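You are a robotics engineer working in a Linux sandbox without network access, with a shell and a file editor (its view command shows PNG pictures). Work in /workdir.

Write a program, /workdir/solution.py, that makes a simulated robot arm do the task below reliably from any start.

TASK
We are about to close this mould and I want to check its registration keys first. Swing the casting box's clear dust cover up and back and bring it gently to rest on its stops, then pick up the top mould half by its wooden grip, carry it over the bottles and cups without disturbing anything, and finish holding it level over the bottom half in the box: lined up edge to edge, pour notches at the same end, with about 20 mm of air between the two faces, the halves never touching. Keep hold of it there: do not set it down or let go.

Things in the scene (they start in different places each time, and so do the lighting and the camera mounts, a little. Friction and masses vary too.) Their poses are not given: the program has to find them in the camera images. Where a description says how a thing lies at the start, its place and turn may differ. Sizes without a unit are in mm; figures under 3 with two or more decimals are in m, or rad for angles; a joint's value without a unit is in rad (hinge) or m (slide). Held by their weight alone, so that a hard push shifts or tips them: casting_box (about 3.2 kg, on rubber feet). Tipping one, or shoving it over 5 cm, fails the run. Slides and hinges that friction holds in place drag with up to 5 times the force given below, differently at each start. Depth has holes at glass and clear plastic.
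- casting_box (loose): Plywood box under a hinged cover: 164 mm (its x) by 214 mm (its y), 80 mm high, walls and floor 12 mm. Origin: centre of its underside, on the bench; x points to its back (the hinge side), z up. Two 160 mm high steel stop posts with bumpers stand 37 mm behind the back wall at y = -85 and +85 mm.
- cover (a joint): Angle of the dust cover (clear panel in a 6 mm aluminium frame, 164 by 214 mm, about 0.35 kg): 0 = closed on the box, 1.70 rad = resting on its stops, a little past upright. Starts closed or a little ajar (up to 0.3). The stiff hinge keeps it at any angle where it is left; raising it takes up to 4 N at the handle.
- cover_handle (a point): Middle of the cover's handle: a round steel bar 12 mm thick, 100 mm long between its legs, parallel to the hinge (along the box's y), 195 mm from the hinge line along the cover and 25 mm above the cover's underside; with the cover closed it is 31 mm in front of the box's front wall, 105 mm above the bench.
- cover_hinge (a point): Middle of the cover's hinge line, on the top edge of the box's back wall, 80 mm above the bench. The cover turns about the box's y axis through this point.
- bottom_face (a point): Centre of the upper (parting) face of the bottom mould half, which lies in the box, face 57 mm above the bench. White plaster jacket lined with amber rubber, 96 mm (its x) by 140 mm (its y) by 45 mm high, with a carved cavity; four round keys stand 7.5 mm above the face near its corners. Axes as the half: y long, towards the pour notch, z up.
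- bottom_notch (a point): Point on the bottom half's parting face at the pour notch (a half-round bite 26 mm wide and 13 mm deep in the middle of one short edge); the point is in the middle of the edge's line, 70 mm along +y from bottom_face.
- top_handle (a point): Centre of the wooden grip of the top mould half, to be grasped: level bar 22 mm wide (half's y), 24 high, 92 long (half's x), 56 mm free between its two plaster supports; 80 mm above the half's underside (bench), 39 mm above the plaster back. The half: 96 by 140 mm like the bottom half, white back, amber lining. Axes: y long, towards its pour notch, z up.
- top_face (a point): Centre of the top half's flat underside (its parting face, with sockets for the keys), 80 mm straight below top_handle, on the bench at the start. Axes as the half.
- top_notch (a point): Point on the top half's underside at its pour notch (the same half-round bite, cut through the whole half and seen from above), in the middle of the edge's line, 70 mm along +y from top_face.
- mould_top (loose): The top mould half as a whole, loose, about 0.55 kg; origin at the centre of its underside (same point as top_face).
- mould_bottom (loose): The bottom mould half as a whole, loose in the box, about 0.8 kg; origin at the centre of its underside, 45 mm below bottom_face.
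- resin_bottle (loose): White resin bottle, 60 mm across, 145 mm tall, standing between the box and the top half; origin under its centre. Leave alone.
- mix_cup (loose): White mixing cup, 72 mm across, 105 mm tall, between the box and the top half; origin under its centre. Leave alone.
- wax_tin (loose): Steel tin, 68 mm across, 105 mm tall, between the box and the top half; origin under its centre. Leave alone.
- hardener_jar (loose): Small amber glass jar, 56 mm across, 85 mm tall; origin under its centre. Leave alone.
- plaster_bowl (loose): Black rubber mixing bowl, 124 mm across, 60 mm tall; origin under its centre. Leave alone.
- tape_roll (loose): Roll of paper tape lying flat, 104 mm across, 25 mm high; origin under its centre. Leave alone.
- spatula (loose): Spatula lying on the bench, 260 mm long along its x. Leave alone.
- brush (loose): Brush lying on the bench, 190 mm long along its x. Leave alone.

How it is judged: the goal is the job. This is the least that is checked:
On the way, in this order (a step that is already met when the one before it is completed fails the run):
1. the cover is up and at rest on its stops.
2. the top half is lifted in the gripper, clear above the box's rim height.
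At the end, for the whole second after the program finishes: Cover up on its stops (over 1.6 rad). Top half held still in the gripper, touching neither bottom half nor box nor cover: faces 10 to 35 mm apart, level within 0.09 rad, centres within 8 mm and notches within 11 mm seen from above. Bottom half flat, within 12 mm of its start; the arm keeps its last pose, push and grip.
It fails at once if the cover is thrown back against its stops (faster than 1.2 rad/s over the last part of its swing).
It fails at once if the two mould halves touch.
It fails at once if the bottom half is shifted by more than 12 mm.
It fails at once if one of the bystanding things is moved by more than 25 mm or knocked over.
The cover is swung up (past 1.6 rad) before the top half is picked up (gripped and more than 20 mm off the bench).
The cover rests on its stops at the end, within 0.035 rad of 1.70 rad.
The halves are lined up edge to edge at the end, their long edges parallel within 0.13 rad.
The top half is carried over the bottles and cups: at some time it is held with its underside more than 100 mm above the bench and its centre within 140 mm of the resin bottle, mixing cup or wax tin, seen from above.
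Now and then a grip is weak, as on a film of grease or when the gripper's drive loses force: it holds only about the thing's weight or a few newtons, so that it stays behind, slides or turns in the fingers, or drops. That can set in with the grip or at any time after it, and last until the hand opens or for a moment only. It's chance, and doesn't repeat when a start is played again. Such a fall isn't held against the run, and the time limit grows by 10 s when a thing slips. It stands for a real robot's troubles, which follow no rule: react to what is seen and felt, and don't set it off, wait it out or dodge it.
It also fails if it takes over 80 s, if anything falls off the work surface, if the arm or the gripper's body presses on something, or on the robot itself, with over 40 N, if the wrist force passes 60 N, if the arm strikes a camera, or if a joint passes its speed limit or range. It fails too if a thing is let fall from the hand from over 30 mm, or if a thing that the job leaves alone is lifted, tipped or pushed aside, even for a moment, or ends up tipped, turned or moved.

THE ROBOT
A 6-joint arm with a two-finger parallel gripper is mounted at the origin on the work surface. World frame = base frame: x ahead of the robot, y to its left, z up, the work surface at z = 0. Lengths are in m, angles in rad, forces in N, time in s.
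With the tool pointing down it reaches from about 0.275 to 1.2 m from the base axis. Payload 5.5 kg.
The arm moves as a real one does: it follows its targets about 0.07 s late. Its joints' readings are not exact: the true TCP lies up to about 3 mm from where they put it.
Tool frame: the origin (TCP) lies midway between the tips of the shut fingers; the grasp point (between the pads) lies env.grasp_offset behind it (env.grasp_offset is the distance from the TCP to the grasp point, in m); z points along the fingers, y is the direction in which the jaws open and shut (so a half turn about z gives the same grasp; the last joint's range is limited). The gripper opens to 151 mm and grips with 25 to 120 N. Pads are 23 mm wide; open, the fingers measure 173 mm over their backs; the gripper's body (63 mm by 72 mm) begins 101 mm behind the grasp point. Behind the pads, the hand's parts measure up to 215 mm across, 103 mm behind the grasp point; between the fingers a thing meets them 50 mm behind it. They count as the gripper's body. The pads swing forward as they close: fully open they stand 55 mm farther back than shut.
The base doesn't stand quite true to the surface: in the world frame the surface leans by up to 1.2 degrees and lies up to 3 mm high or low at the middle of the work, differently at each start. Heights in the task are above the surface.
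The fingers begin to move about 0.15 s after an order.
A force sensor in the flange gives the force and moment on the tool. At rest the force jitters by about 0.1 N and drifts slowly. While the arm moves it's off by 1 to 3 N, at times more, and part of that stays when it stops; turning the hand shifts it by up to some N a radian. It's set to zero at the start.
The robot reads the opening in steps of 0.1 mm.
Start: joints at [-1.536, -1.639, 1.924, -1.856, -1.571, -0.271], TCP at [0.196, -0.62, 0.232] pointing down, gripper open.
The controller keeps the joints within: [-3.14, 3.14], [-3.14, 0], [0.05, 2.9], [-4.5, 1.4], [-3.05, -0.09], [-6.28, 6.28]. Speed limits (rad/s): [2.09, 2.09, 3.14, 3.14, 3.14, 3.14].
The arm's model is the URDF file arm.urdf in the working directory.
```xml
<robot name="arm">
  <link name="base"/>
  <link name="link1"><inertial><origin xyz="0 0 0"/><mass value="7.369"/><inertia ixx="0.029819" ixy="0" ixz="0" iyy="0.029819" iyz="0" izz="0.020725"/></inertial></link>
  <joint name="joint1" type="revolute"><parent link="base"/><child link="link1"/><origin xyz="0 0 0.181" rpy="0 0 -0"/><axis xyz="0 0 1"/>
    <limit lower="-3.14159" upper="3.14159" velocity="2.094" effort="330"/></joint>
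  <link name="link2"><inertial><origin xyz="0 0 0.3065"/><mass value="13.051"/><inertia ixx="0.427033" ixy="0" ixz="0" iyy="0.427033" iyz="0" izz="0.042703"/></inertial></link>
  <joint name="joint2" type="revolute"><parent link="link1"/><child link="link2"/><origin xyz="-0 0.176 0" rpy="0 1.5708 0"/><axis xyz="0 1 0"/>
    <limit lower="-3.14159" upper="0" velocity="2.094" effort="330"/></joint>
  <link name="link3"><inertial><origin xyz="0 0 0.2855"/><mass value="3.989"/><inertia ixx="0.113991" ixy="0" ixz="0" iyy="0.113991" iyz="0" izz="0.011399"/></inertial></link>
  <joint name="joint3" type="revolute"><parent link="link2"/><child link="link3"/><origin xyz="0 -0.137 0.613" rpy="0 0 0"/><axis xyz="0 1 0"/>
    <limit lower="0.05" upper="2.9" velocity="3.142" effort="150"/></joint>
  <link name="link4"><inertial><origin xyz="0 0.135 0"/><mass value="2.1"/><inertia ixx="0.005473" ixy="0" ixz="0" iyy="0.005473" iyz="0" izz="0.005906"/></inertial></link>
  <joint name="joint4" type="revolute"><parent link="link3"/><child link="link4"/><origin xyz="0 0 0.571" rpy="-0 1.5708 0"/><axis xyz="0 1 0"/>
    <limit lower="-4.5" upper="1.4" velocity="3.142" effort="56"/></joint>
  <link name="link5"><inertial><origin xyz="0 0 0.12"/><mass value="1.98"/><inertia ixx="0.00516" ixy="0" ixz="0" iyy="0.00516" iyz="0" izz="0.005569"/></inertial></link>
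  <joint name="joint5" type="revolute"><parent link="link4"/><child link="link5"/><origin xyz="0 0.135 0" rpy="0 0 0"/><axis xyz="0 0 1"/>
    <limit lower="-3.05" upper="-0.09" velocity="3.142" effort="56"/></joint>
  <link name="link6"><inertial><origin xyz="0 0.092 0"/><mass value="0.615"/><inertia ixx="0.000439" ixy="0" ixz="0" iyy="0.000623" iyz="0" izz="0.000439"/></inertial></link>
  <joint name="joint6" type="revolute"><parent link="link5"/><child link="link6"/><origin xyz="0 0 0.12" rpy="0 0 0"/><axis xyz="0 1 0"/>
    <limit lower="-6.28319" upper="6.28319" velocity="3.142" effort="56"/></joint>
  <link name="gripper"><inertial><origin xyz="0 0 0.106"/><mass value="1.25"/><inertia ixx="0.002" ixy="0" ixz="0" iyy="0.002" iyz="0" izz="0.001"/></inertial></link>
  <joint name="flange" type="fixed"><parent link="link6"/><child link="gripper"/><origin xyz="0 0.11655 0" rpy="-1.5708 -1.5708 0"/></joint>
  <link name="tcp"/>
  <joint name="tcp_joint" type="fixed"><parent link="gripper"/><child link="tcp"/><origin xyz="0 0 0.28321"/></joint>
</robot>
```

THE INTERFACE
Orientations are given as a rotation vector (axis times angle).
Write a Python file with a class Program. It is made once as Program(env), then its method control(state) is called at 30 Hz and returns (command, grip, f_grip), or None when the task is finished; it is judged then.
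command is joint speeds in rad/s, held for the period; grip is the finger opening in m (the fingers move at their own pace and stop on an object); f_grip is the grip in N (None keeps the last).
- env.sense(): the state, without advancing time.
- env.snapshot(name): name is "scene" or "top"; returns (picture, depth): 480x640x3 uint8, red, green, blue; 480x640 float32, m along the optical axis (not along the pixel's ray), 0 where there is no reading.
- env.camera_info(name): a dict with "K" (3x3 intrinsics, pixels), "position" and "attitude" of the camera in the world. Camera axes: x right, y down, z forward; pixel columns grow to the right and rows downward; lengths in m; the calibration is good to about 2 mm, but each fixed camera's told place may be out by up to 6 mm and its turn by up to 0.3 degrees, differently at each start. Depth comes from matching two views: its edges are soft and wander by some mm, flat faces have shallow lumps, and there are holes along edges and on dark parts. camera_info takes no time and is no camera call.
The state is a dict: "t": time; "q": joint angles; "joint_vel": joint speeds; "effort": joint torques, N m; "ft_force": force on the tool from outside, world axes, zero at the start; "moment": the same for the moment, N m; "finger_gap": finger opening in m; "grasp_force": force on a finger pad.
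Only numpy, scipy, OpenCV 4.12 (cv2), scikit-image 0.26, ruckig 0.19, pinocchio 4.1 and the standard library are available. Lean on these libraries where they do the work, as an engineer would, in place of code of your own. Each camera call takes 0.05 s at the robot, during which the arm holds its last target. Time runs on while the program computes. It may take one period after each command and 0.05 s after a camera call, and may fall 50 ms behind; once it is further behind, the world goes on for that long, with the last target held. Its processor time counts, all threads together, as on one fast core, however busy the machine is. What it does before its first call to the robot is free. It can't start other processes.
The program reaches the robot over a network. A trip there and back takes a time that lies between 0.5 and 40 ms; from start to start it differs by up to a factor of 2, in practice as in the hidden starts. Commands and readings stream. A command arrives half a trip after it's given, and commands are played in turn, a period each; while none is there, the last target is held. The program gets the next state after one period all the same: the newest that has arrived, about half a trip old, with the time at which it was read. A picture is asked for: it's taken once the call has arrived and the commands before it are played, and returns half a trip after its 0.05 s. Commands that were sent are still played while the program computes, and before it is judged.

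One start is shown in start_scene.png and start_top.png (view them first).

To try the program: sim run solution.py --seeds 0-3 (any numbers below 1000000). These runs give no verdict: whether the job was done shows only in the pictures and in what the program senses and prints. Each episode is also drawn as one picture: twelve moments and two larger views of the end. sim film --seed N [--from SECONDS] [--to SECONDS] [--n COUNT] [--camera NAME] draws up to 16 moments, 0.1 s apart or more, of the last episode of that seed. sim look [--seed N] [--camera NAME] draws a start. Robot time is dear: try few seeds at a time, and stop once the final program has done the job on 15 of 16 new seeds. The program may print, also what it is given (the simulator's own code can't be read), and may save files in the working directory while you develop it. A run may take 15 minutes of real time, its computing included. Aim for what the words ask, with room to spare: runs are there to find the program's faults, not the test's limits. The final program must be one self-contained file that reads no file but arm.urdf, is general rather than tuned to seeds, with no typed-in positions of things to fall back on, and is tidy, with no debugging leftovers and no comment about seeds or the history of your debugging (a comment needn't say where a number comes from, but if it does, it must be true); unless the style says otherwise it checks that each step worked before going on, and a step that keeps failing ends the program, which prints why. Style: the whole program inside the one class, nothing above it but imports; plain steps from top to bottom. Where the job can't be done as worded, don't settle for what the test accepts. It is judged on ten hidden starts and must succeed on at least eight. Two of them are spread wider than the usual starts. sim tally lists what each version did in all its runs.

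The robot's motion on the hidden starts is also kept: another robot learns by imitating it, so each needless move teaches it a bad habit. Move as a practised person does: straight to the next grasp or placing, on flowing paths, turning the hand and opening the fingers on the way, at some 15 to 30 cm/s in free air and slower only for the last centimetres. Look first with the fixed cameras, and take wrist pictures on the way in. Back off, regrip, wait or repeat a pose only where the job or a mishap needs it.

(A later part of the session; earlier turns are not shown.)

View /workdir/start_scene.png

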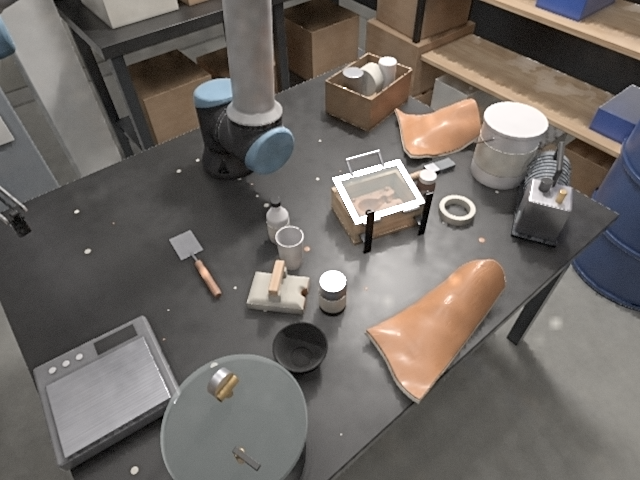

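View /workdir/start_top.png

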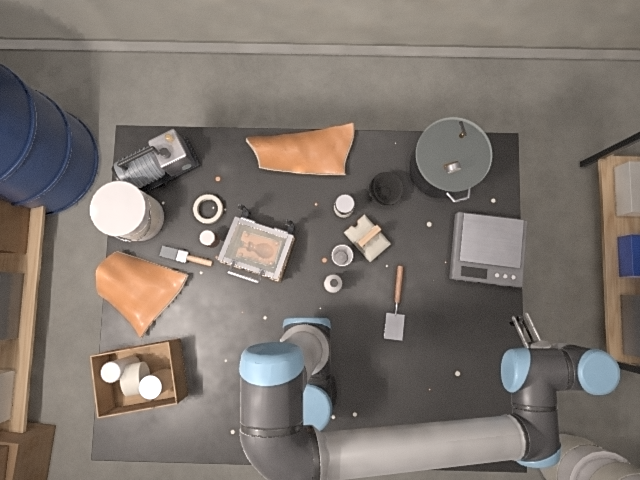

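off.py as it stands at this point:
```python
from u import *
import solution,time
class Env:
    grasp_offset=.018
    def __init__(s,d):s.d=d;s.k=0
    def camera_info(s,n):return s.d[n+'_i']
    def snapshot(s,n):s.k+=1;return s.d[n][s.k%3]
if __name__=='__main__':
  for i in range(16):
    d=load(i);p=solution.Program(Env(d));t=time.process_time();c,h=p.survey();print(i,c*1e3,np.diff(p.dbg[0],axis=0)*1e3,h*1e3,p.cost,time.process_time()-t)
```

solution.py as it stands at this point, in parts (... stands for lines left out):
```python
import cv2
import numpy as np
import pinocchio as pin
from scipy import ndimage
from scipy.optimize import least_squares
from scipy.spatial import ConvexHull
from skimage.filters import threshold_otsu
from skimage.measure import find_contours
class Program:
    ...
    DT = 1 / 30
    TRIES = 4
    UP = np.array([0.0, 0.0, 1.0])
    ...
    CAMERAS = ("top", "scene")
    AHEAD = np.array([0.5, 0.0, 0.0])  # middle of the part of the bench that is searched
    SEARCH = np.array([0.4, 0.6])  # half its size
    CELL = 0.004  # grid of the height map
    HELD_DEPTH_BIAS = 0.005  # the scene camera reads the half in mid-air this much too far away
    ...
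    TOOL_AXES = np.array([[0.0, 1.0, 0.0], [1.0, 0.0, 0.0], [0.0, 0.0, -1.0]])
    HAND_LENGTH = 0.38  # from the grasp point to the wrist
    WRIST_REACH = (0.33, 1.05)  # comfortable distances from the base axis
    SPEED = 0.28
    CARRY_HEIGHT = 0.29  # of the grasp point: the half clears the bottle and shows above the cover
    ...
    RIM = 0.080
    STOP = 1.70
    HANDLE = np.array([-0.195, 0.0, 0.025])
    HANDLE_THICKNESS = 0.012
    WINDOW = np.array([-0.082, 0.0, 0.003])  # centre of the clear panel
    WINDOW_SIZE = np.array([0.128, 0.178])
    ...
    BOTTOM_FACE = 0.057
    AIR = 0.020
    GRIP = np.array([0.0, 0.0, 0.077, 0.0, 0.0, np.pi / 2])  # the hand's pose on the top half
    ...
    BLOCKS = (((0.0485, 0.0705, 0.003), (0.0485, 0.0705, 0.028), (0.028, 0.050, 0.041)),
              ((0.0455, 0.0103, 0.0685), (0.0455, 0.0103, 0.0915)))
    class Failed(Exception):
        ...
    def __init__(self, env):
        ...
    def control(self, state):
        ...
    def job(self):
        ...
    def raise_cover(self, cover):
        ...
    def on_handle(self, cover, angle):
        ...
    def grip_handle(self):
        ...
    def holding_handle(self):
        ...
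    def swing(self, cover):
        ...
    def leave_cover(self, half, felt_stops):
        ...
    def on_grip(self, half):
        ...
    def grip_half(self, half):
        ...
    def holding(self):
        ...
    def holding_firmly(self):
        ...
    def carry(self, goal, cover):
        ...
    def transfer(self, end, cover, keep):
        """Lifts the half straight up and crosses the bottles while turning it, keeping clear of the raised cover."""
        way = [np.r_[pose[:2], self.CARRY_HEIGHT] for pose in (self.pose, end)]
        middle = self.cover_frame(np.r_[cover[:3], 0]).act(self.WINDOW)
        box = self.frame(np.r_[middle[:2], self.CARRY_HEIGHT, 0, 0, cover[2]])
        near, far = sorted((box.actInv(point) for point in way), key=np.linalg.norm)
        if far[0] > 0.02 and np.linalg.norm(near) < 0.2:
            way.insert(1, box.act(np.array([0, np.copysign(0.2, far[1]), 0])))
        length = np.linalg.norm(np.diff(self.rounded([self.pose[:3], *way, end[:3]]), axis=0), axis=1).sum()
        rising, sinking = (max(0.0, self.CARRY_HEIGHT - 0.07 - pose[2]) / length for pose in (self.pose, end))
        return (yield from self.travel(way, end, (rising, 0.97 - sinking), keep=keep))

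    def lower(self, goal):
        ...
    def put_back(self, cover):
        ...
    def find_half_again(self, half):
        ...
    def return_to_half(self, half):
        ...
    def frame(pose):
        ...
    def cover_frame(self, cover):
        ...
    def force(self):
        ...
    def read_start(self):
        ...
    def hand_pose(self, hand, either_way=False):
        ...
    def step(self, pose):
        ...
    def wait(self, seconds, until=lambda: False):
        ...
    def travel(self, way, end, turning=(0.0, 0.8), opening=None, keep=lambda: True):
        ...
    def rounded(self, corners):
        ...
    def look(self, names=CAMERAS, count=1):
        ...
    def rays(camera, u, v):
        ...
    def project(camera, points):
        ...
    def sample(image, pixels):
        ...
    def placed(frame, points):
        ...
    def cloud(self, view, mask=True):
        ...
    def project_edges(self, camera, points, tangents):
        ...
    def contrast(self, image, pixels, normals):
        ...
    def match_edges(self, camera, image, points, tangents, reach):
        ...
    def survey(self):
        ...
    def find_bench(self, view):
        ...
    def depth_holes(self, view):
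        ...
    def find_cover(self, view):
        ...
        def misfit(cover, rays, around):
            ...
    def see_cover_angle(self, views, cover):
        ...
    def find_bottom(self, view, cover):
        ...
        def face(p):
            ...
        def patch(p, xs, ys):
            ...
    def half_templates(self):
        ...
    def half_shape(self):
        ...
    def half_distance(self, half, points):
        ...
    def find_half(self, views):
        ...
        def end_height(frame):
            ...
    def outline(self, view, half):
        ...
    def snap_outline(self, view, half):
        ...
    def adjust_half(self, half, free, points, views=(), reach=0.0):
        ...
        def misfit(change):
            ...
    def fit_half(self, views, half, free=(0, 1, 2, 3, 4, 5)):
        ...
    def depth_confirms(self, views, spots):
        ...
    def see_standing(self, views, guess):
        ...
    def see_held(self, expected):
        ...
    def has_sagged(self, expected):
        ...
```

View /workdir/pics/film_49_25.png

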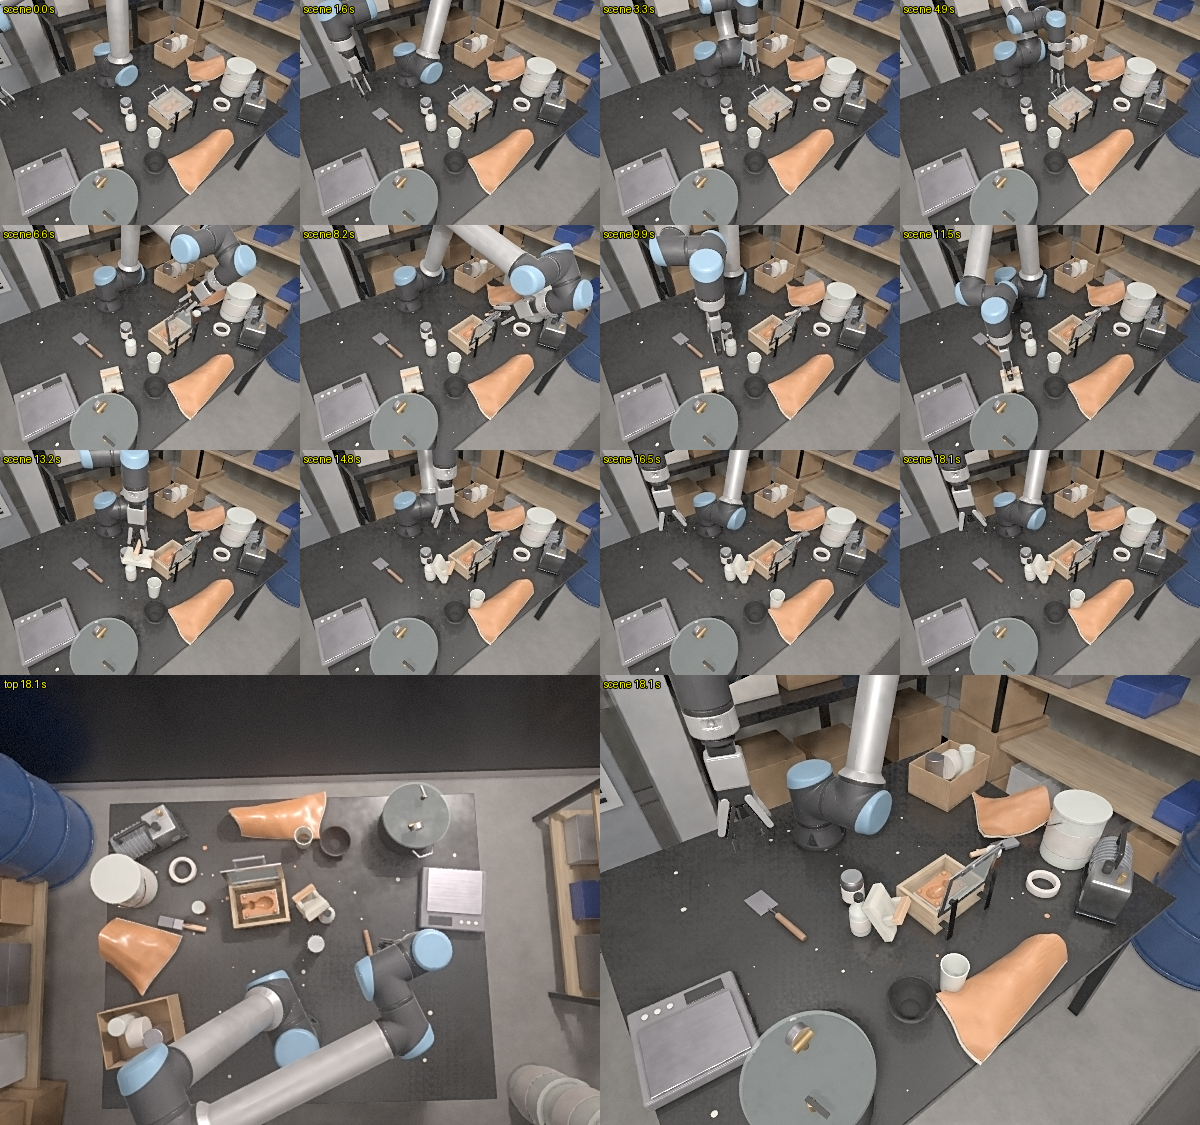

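```bash
cd /workdir; cat > kin.py <<'E'
from off import *
import pinocchio as pin
rng=np.random.default_rng(1);bad=0;W=[]
for n in range(150):
    p=solution.Program(Env(None));p.bench=pin.SE3.Identity();p.state=dict(q=[-1.536,-1.639,1.924,-1.856,-1.571,-.271],ft_force=np.zeros(3),finger_gap=.01,grasp_force=30);p.read_start()
    yaw=rng.uniform(-.75,.65);m=np.array([rng.uniform(.46,.7),rng.uniform(-.03,.3)]);c=np.r_[m+.082*np.array([np.cos(yaw),np.sin(yaw)]),yaw,rng.uniform(0,.3)]
    h=p.frame(np.r_[rng.uniform(.34,.68),rng.uniform(-.43,min(-.13,m[1]-.28)),0,0,0,rng.uniform(-3.14,3.14)]);g=p.frame(np.r_[m,.077,0,0,yaw]);V=[];Q=[];cl=9
    try:
        for k,gen in enumerate((lambda:p.raise_cover(c),lambda:p.leave_cover(h,True),lambda:p.grip_half(h),lambda:p.carry(g,c))):
            if k==2:p.state['finger_gap']=.02
            for v,_,_ in gen():
                V.append(v);Q.append(p.q.copy())
                if k==3:
                    X=p.placed(p.cover_frame(np.r_[c[:3],1.7]).inverse()*p.frame(p.pose)*p.in_hand,p.edges[:,0]);cl=min(cl,np.linalg.norm(np.maximum(abs(X-[-.082,0,.003])-[.082,.107,.003],0),axis=1).min())
    except p.Failed as e:print(c,e);continue
    Q=np.array(Q);W.append([(abs(np.array(V))/p.model.velocityLimit).max(),cl,Q[:,2].min(),Q[:,2].max(),abs(Q[:,5]).max()])
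np.set_printoptions(precision=3);print(np.min(W,0),np.max(W,0))
E
export OMP_NUM_THREADS=1 OPENBLAS_NUM_THREADS=1; python kin.py; grep -nE "quality|dbg|ratio\b|seed|\btag\b" solution.py; sed -n '355,400p;480,530p' solution.py
```

```text
[0.289 0.005 0.722 2.18  1.166] [0.815 0.051 1.458 2.549 3.963]
        path = [corners[0]]
        u = np.linspace(0, 1, 30)[:, None]
        for before, corner, after in zip(corners, corners[1:], corners[2:]):
            a, b = (leg * 0.07 / max(0.14, np.linalg.norm(leg)) for leg in (before - corner, after - corner))
            path += [*np.linspace(path[-1], corner + a, 30), *(corner + (1 - u) ** 2 * a + u ** 2 * b)]
        path = np.array(path + [*np.linspace(path[-1], corners[-1], 30)])
        radius = np.hypot(path[:, 0], path[:, 1])
        nearest = min(self.WRIST_REACH[0] + 0.05, *np.hypot(*np.transpose(corners)[:2]))
        path[:, :2] *= np.maximum(1, nearest / radius)[:, None]
        return path

    # ------------------------------------------------------------------ cameras

    def look(self, names=CAMERAS, count=1):
        """One view per camera, each the mean of some pictures."""
        views = []
        for name in names:
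            pictures, depths = (np.float32(x) for x in zip(*(self.env.snapshot(name) for _ in range(count))))
            depth = depths.sum(axis=0) / np.maximum(np.sum(depths > 0, axis=0, dtype=np.float32), 1)
            views.append({"camera": self.cameras[name], "colour": pictures.mean(axis=0), "depth": depth})
        return views

    @staticmethod
    def rays(camera, u, v):
        return np.c_[u, v, np.ones(len(u))] @ (camera["R"] @ np.linalg.inv(camera["K"])).T

    @staticmethod
    def project(camera, points):
        local = (points - camera["at"]) @ camera["R"]
        return (local @ camera["K"].T)[..., :2] / local[..., 2:]

    @staticmethod
    def sample(image, pixels):
        return cv2.remap(image, pixels.astype(np.float32), None, cv2.INTER_CUBIC)

    @staticmethod
    def placed(frame, points):
        return points @ frame.rotation.T + frame.translation

    def cloud(self, view, mask=True):
        v, u = np.nonzero((view["depth"] > 0) & mask)
        return view["camera"]["at"] + self.rays(view["camera"], u, v) * view["depth"][v, u, None]

    def project_edges(self, camera, points, tangents):
        pixels = self.project(camera, points)
        normals = (self.project(camera, points + 0.001 * tangents) - pixels)[:, ::-1] * (1, -1)
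                hinge = around.mean(axis=0) - self.cover_frame([0, 0, yaw, 0]).act(self.WINDOW)
                fits.append(least_squares(misfit, np.r_[hinge[:2], yaw, 0.15], args=(rays, around),
                                          loss="soft_l1", x_scale=(1, 1, 10, 10), ftol=1e-4, max_nfev=25))
        fits = [fit for fit in fits if np.median(np.abs(fit.fun)) < 2.5 and abs(fit.x[2]) < np.pi / 2]
        if not fits:
            raise self.Failed("the cover's clear panel is not seen")
        return min(fits, key=lambda fit: np.mean(np.abs(fit.fun))).x

    def see_cover_angle(self, views, cover):
        """The angle that puts the panel on depth holes, and the handle and front edge on stripes in the top view."""
        angles = np.arange(0, self.STOP + 0.08, 0.005)
        frames = [self.cover_frame(np.r_[cover[:3], angle]) for angle in angles]
        grid = np.mgrid[-0.48:0.48:15j, -0.45:0.45:7j].reshape(2, -1).T * self.WINDOW_SIZE
        panel = self.WINDOW + np.c_[grid, np.zeros(len(grid))]
        bar = self.HANDLE + np.linspace((0, -0.04, 0), (0, 0.04, 0), 20)
        front = np.linspace((-0.164, -0.1, 0.003), (-0.164, 0.1, 0.003), 40)
        panel, bar, front = (np.array([self.placed(frame, part) for frame in frames]) for part in (panel, bar, front))
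        score = sum(3 * self.sample(np.float32(view["depth"] == 0), self.project(view["camera"], panel)).mean(axis=1)
                    for view in views)
        camera, picture = views[0]["camera"], views[0]["colour"]
        for line, width in ((bar, self.HANDLE_THICKNESS), (front, 0.006)):
            side = np.cross(line - camera["at"], frames[0].rotation[:, 1])
            side *= width / np.linalg.norm(side, axis=2, keepdims=True)
            left, *middle, right = (self.sample(picture, self.project(camera, line + share * side))
                                    for share in (-0.8, -0.3, 0, 0.3, 0.8))
            stripe = np.linalg.norm(np.mean(middle, axis=0) - (left, right), axis=3).min(axis=0)
            score += np.tanh(stripe / 150).mean(axis=1)
        return angles[score.argmax()]

    # ------------------------------------------------------------------ seeing the bottom half

    def find_bottom(self, view, cover):
        """The bottom half's face, found by its amber lining and its notch, then fitted to its outline."""
        camera = view["camera"]
        amber = view["colour"][..., 0] - view["colour"][..., 1]
        middle = self.cover_frame(np.r_[cover[:3], 0]).act(self.WINDOW)

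        def face(p):
            return self.frame(np.r_[p[:2], self.BOTTOM_FACE, 0, 0, p[2]])

        def patch(p, xs, ys):
            points = self.placed(face(p), np.mgrid[xs, ys, :1][..., 0].T / 1000)
            return points, self.sample(amber, self.project(camera, points))

        points, shade = patch(np.r_[middle[:2], cover[2]], slice(-68, 69), slice(-93, 94))
        labels, _ = ndimage.label(ndimage.grey_opening(shade, 7) > threshold_otsu(shade))
        lining = labels == 1 + np.bincount(labels.ravel(), minlength=2)[1:].argmax()
        if not 0.7 < lining.sum() / (88 * 136) < 1.25:
            raise self.Failed("the bottom half is not seen in the box")
        centre, size, degrees = cv2.minAreaRect(np.float32(points[lining][:, :2]))
        guesses = [np.r_[centre, np.radians(degrees + 90 * (size[0] > size[1]) + flip)] for flip in (0, 180)]
```

```bash
cd /workdir; python - <<'E'
s=open('solution.py').read()
s=s.replace("            way.insert(1, box.act(np.array([0, np.copysign(0.2, far[1]), 0])))","            beside = np.copysign(0.19 + 0.2 * far[0], far[1])  # wider, the farther behind the box the half stands\n            way.insert(1, box.act(np.array([0, beside, 0])))")
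open('solution.py','w').write(s)
E
export OMP_NUM_THREADS=1 OPENBLAS_NUM_THREADS=1; python kin.py; unset OMP_NUM_THREADS OPENBLAS_NUM_THREADS; sim run solution.py --seeds 100-107 | grep -v printed
```

```text
[0.289 0.017 0.722 2.18  1.166] [0.832 0.051 1.458 2.549 3.963]
seed 100: ran (18.64 s, 0.28 s of it while the program computed)
  peaks (forces smoothed over 0.04 s; joint_speed as a share of its limit): {'wrist_N': 18.12, 'joint_speed': 0.43}
    Done: the cover is up at 1.69 rad and the top half is held over the bottom half.
seed 101: ran (16.99 s, 0.27 s of it while the program computed)
  peaks (forces smoothed over 0.04 s; joint_speed as a share of its limit): {'wrist_N': 16.84, 'joint_speed': 0.72}
    Done: the cover is up at 1.70 rad and the top half is held over the bottom half.
seed 102: ran (17.85 s, 0.06 s of it while the program computed)
  peaks (forces smoothed over 0.04 s; joint_speed as a share of its limit): {'wrist_N': 16.18, 'joint_speed': 0.47}
    Done: the cover is up at 1.70 rad and the top half is held over the bottom half.
seed 103: ran (15.97 s, 0.17 s of it while the program computed)
  peaks (forces smoothed over 0.04 s; joint_speed as a share of its limit): {'wrist_N': 16.78, 'joint_speed': 0.56}
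    Done: the cover is up at 1.70 rad and the top half is held over the bottom half.
seed 104: ran (17.2 s, 0.24 s of it while the program computed)
  peaks (forces smoothed over 0.04 s; joint_speed as a share of its limit): {'wrist_N': 15.45, 'joint_speed': 0.42}
    Done: the cover is up at 1.70 rad and the top half is held over the bottom half.
seed 105: ran (17.55 s, 0.23 s of it while the program computed)
  peaks (forces smoothed over 0.04 s; joint_speed as a share of its limit): {'wrist_N': 17.37, 'joint_speed': 0.68}
    Done: the cover is up at 1.71 rad and the top half is held over the bottom half.
seed 106: ran (17.7 s, 0.28 s of it while the program computed)
  peaks (forces smoothed over 0.04 s; joint_speed as a share of its limit): {'wrist_N': 14.96, 'joint_speed': 0.41}
    Done: the cover is up at 1.70 rad and the top half is held over the bottom half.
seed 107: ran (16.95 s, 0.19 s of it while the program computed)
  peaks (forces smoothed over 0.04 s; joint_speed as a share of its limit): {'wrist_N': 16.23, 'joint_speed': 0.45}
    Done: the cover is up at 1.70 rad and the top half is held over the bottom half.
seed 100 drawn, picture: /workdir/pics/film_57_100.png
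seed 101 drawn, picture: /workdir/pics/film_57_101.png
seed 102 drawn, picture: /workdir/pics/film_57_102.png
seed 103 drawn, picture: /workdir/pics/film_57_103.png
seed 104 drawn, picture: /workdir/pics/film_57_104.png
seed 105 drawn, picture: /workdir/pics/film_57_105.png
seed 106 drawn, picture: /workdir/pics/film_57_106.png
seed 107 drawn, picture: /workdir/pics/film_57_107.png
8 run
```

```bash
cd /workdir; sim run solution.py --seeds 108-115 | grep -v -e printed -e drawn; rm a.png b.png; python - <<'E'
import cv2,glob,numpy as np
A=[];B=[]
for i in range(100,116):
    im=cv2.imread(glob.glob(f'pics/film_*_{i}.png')[0]);a=cv2.resize(im[775:975,830:1070],(480,400),interpolation=cv2.INTER_CUBIC);cv2.putText(a,str(i),(5,25),0,.8,(0,255,255),2);A.append(a)
    B.append(cv2.resize(cv2.absdiff(im[:225,:300],im[450:675,900:])[40:190,60:260],(480,360))*1)
for n,T in(('a',A),('b',B)):cv2.imwrite(n+'.png',np.vstack([np.hstack(T[i:i+4]) for i in range(0,16,4)]))
E
sim tally | tail -8
```

View /workdir/a.png

View /workdir/b.png

```text
seed 108: ran (16.99 s, 0.27 s of it while the program computed)
  peaks (forces smoothed over 0.04 s; joint_speed as a share of its limit): {'wrist_N': 17.6, 'joint_speed': 0.51}
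    Done: the cover is up at 1.70 rad and the top half is held over the bottom half.
seed 109: ran (17.13 s, 0.17 s of it while the program computed)
  peaks (forces smoothed over 0.04 s; joint_speed as a share of its limit): {'wrist_N': 15.82, 'joint_speed': 0.44}
    Done: the cover is up at 1.69 rad and the top half is held over the bottom half.
seed 110: ran (16.2 s, 0.17 s of it while the program computed)
  peaks (forces smoothed over 0.04 s; joint_speed as a share of its limit): {'wrist_N': 17.1, 'joint_speed': 0.73}
    Done: the cover is up at 1.70 rad and the top half is held over the bottom half.
seed 111: ran (18.35 s, 0.26 s of it while the program computed)
  peaks (forces smoothed over 0.04 s; joint_speed as a share of its limit): {'wrist_N': 15.63, 'joint_speed': 0.44}
    Done: the cover is up at 1.70 rad and the top half is held over the bottom half.
seed 112: ran (18.42 s, 0.23 s of it while the program computed)
  peaks (forces smoothed over 0.04 s; joint_speed as a share of its limit): {'wrist_N': 16.1, 'joint_speed': 0.39}
    Done: the cover is up at 1.71 rad and the top half is held over the bottom half.
seed 113: ran (16.95 s, 0.46 s of it while the program computed)
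  peaks (forces smoothed over 0.04 s; joint_speed as a share of its limit): {'wrist_N': 16.2, 'joint_speed': 0.4}
    Done: the cover is up at 1.69 rad and the top half is held over the bottom half.
seed 114: ran (18.04 s, 0.18 s of it while the program computed)
  peaks (forces smoothed over 0.04 s; joint_speed as a share of its limit): {'wrist_N': 16.32, 'joint_speed': 0.63}
    Done: the cover is up at 1.70 rad and the top half is held over the bottom half.
seed 115: ran (16.69 s, 0.57 s of it while the program computed)
  peaks (forces smoothed over 0.04 s; joint_speed as a share of its limit): {'wrist_N': 16.45, 'joint_speed': 0.38}
    Done: the cover is up at 1.73 rad and the top half is held over the bottom half.
8 run
version 7, dev.py: 1 runs, on seeds 21; peak wrist force 15 N, highest fall 1 mm, largest shift of a thing to be left alone 0 mm
version 8, dev.py: 1 runs, on seeds 22; peak wrist force 16 N, highest fall 127 mm, largest shift of a thing to be left alone 13 mm
version 9, dev.py: 1 runs, on seeds 23; peak wrist force 25 N, highest fall 0 mm, largest shift of a thing to be left alone 0 mm
version 10, dev.py: 1 runs, on seeds 13; peak wrist force 23 N, highest fall 0 mm, largest shift of a thing to be left alone 0 mm
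version 11, dev.py: 1 runs, on seeds 24; peak wrist force 19 N, highest fall 0 mm, largest shift of a thing to be left alone 0 mm
version 12, dev.py: 1 runs, on seeds 16; peak wrist force 16 N, highest fall 0 mm, largest shift of a thing to be left alone 0 mm
version 13, dev.py: 1 runs, on seeds 25; peak wrist force 16 N, highest fall 55 mm, largest shift of a thing to be left alone 136 mm
version 14, solution.py as it stands: 16 runs, on seeds 100-115; peak wrist force 18 N, highest fall 0 mm, largest shift of a thing to be left alone 0 mm
```

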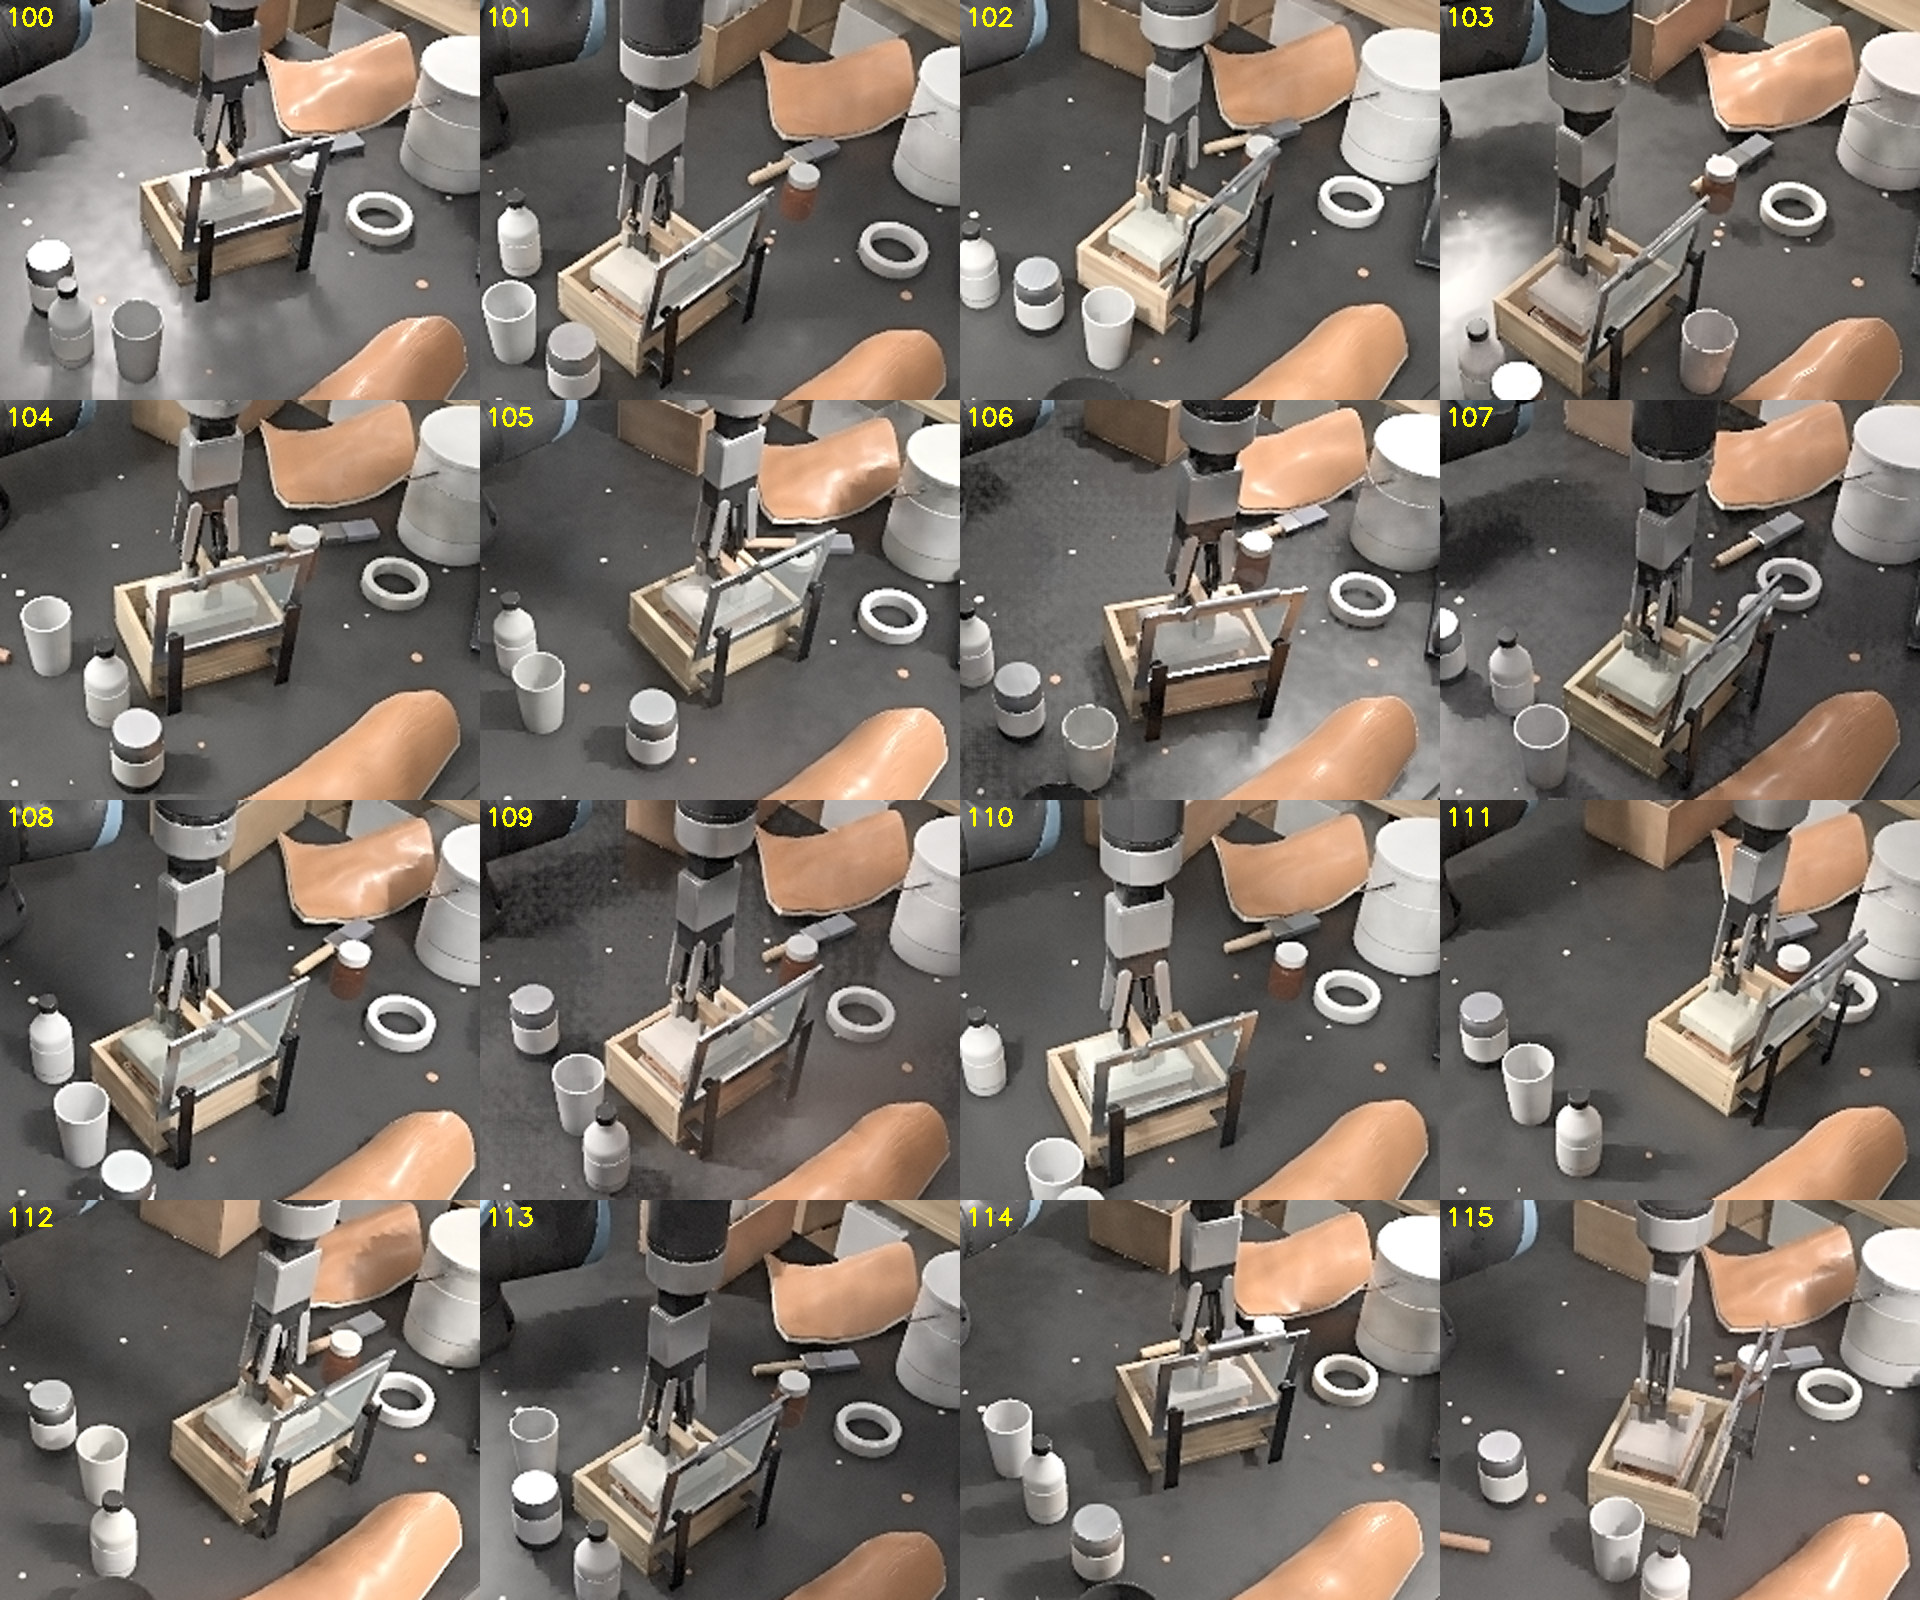

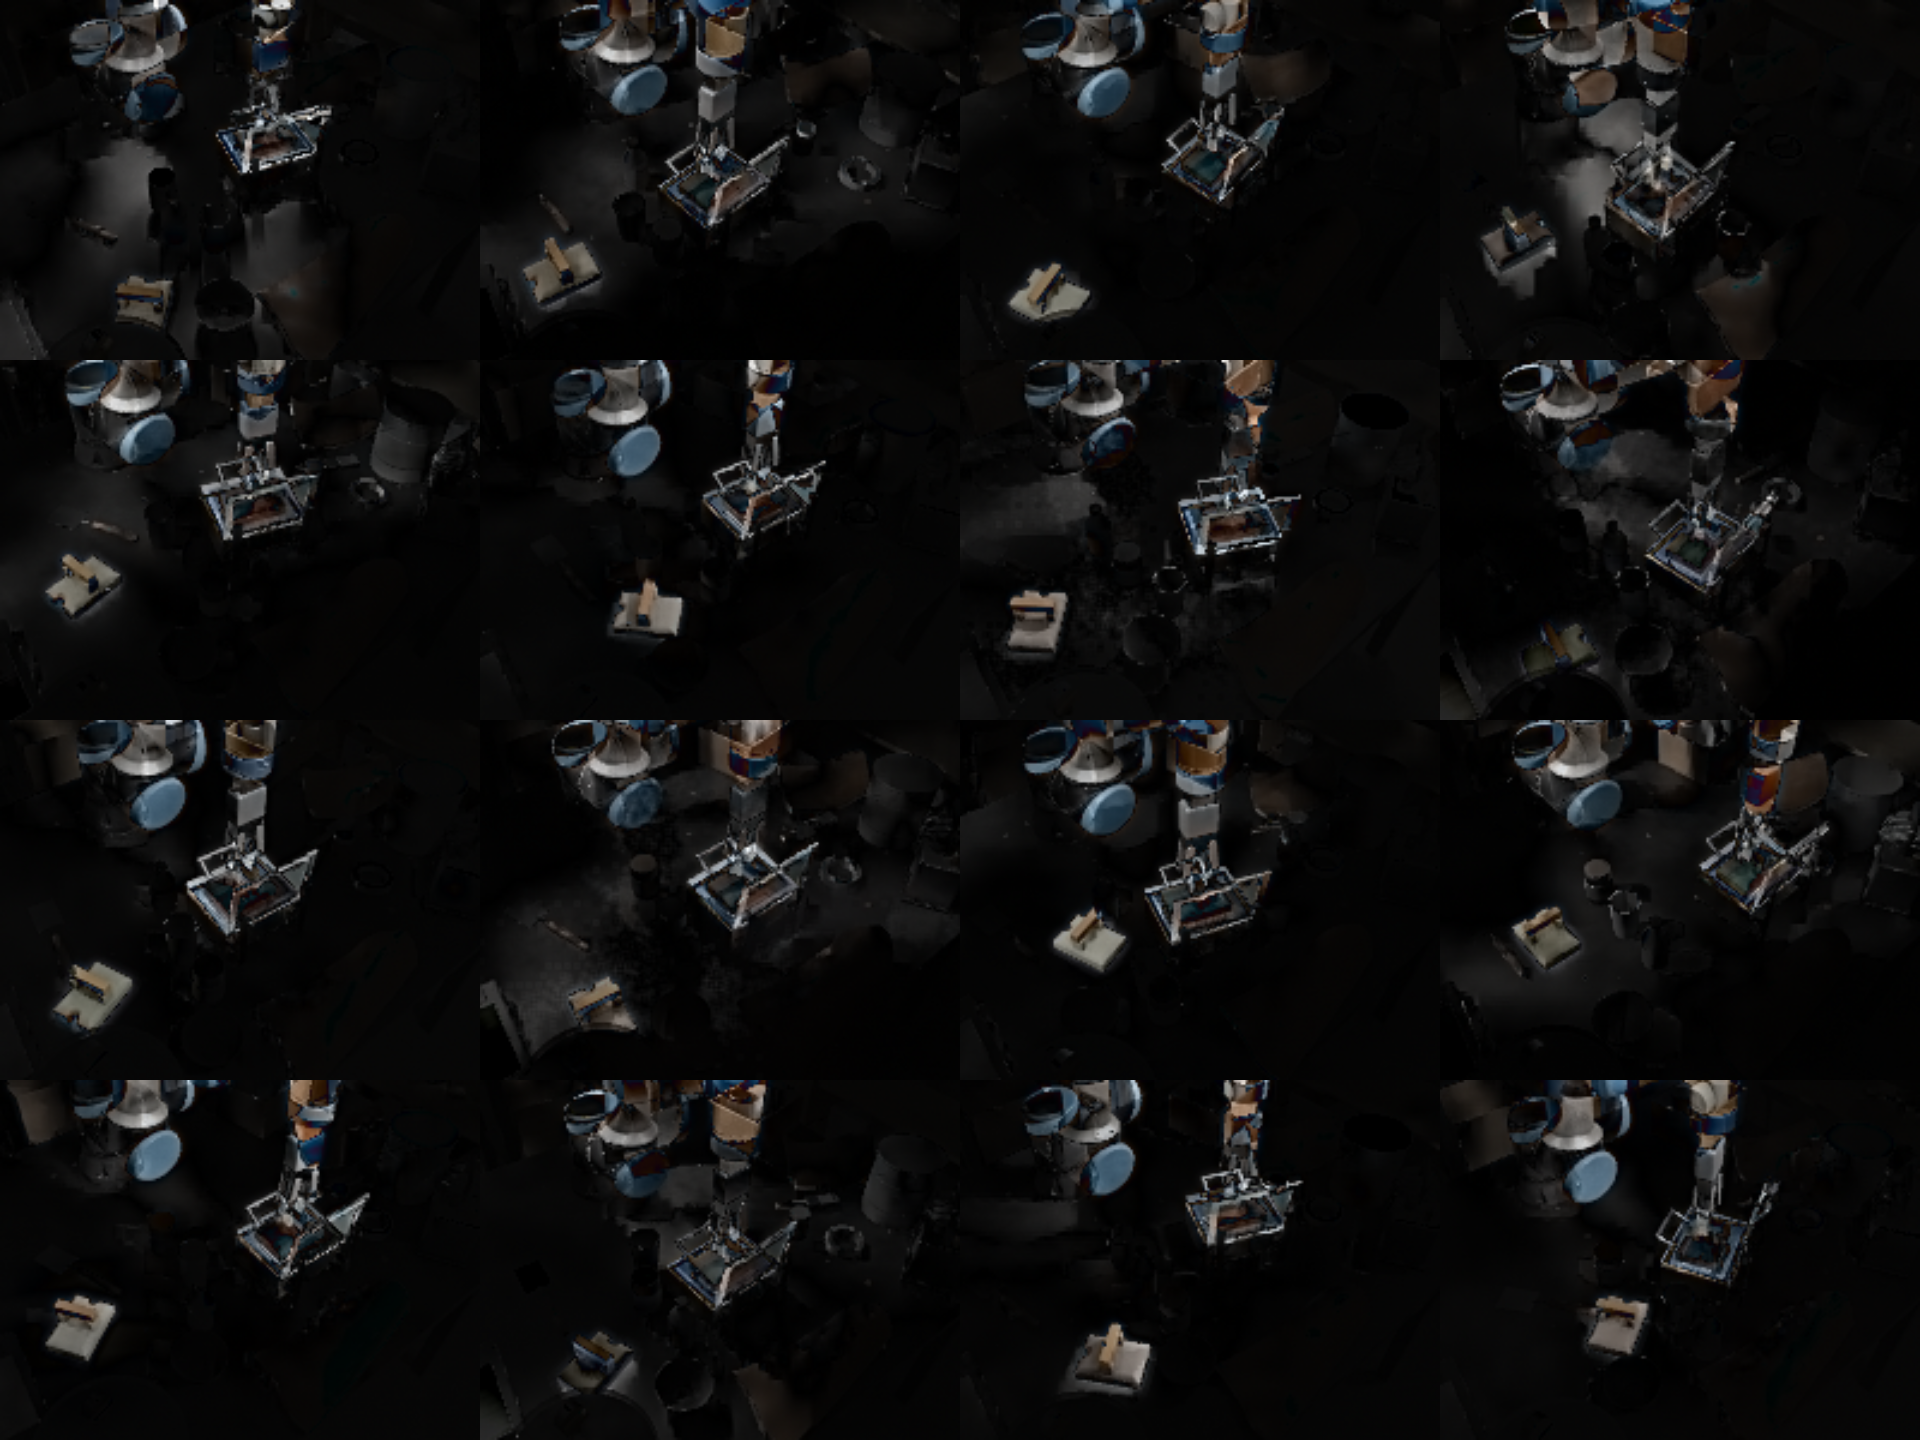

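```bash
cd /workdir; mkdir -p scratch; for f in *.py *.sh *.txt a.png b.png data __pycache__; do [ "$f" = solution.py ] || mv "$f" scratch/; done; ls; sim tally
```

```text
arm.urdf
pics
scratch
solution.py
start_scene.png
start_top.png
versions 1-2: 19 runs
version 3, dev.py: 6 runs, on seeds 3-8; peak wrist force 75 N, highest fall 0 mm, largest shift of a thing to be left alone 0 mm
version 4, dev.py: 8 runs, on seeds 3-10; peak wrist force 18 N, highest fall 0 mm, largest shift of a thing to be left alone 1 mm
version 5, dev.py: 8 runs, on seeds 11-18; peak wrist force 18 N, highest fall 0 mm, largest shift of a thing to be left alone 0 mm
version 6, dev.py: 1 runs, on seeds 20; peak wrist force 39 N, highest fall 0 mm, largest shift of a thing to be left alone 12 mm
version 7, dev.py: 1 runs, on seeds 21; peak wrist force 15 N, highest fall 1 mm, largest shift of a thing to be left alone 0 mm
version 8, dev.py: 1 runs, on seeds 22; peak wrist force 16 N, highest fall 127 mm, largest shift of a thing to be left alone 13 mm
version 9, dev.py: 1 runs, on seeds 23; peak wrist force 25 N, highest fall 0 mm, largest shift of a thing to be left alone 0 mm
version 10, dev.py: 1 runs, on seeds 13; peak wrist force 23 N, highest fall 0 mm, largest shift of a thing to be left alone 0 mm
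version 11, dev.py: 1 runs, on seeds 24; peak wrist force 19 N, highest fall 0 mm, largest shift of a thing to be left alone 0 mm
version 12, dev.py: 1 runs, on seeds 16; peak wrist force 16 N, highest fall 0 mm, largest shift of a thing to be left alone 0 mm
version 13, dev.py: 1 runs, on seeds 25; peak wrist force 16 N, highest fall 55 mm, largest shift of a thing to be left alone 136 mm
version 14, solution.py as it stands: 16 runs, on seeds 100-115; peak wrist force 18 N, highest fall 0 mm, largest shift of a thing to be left alone 0 mm
mv: cannot stat '__pycache__': No such file or directory
```

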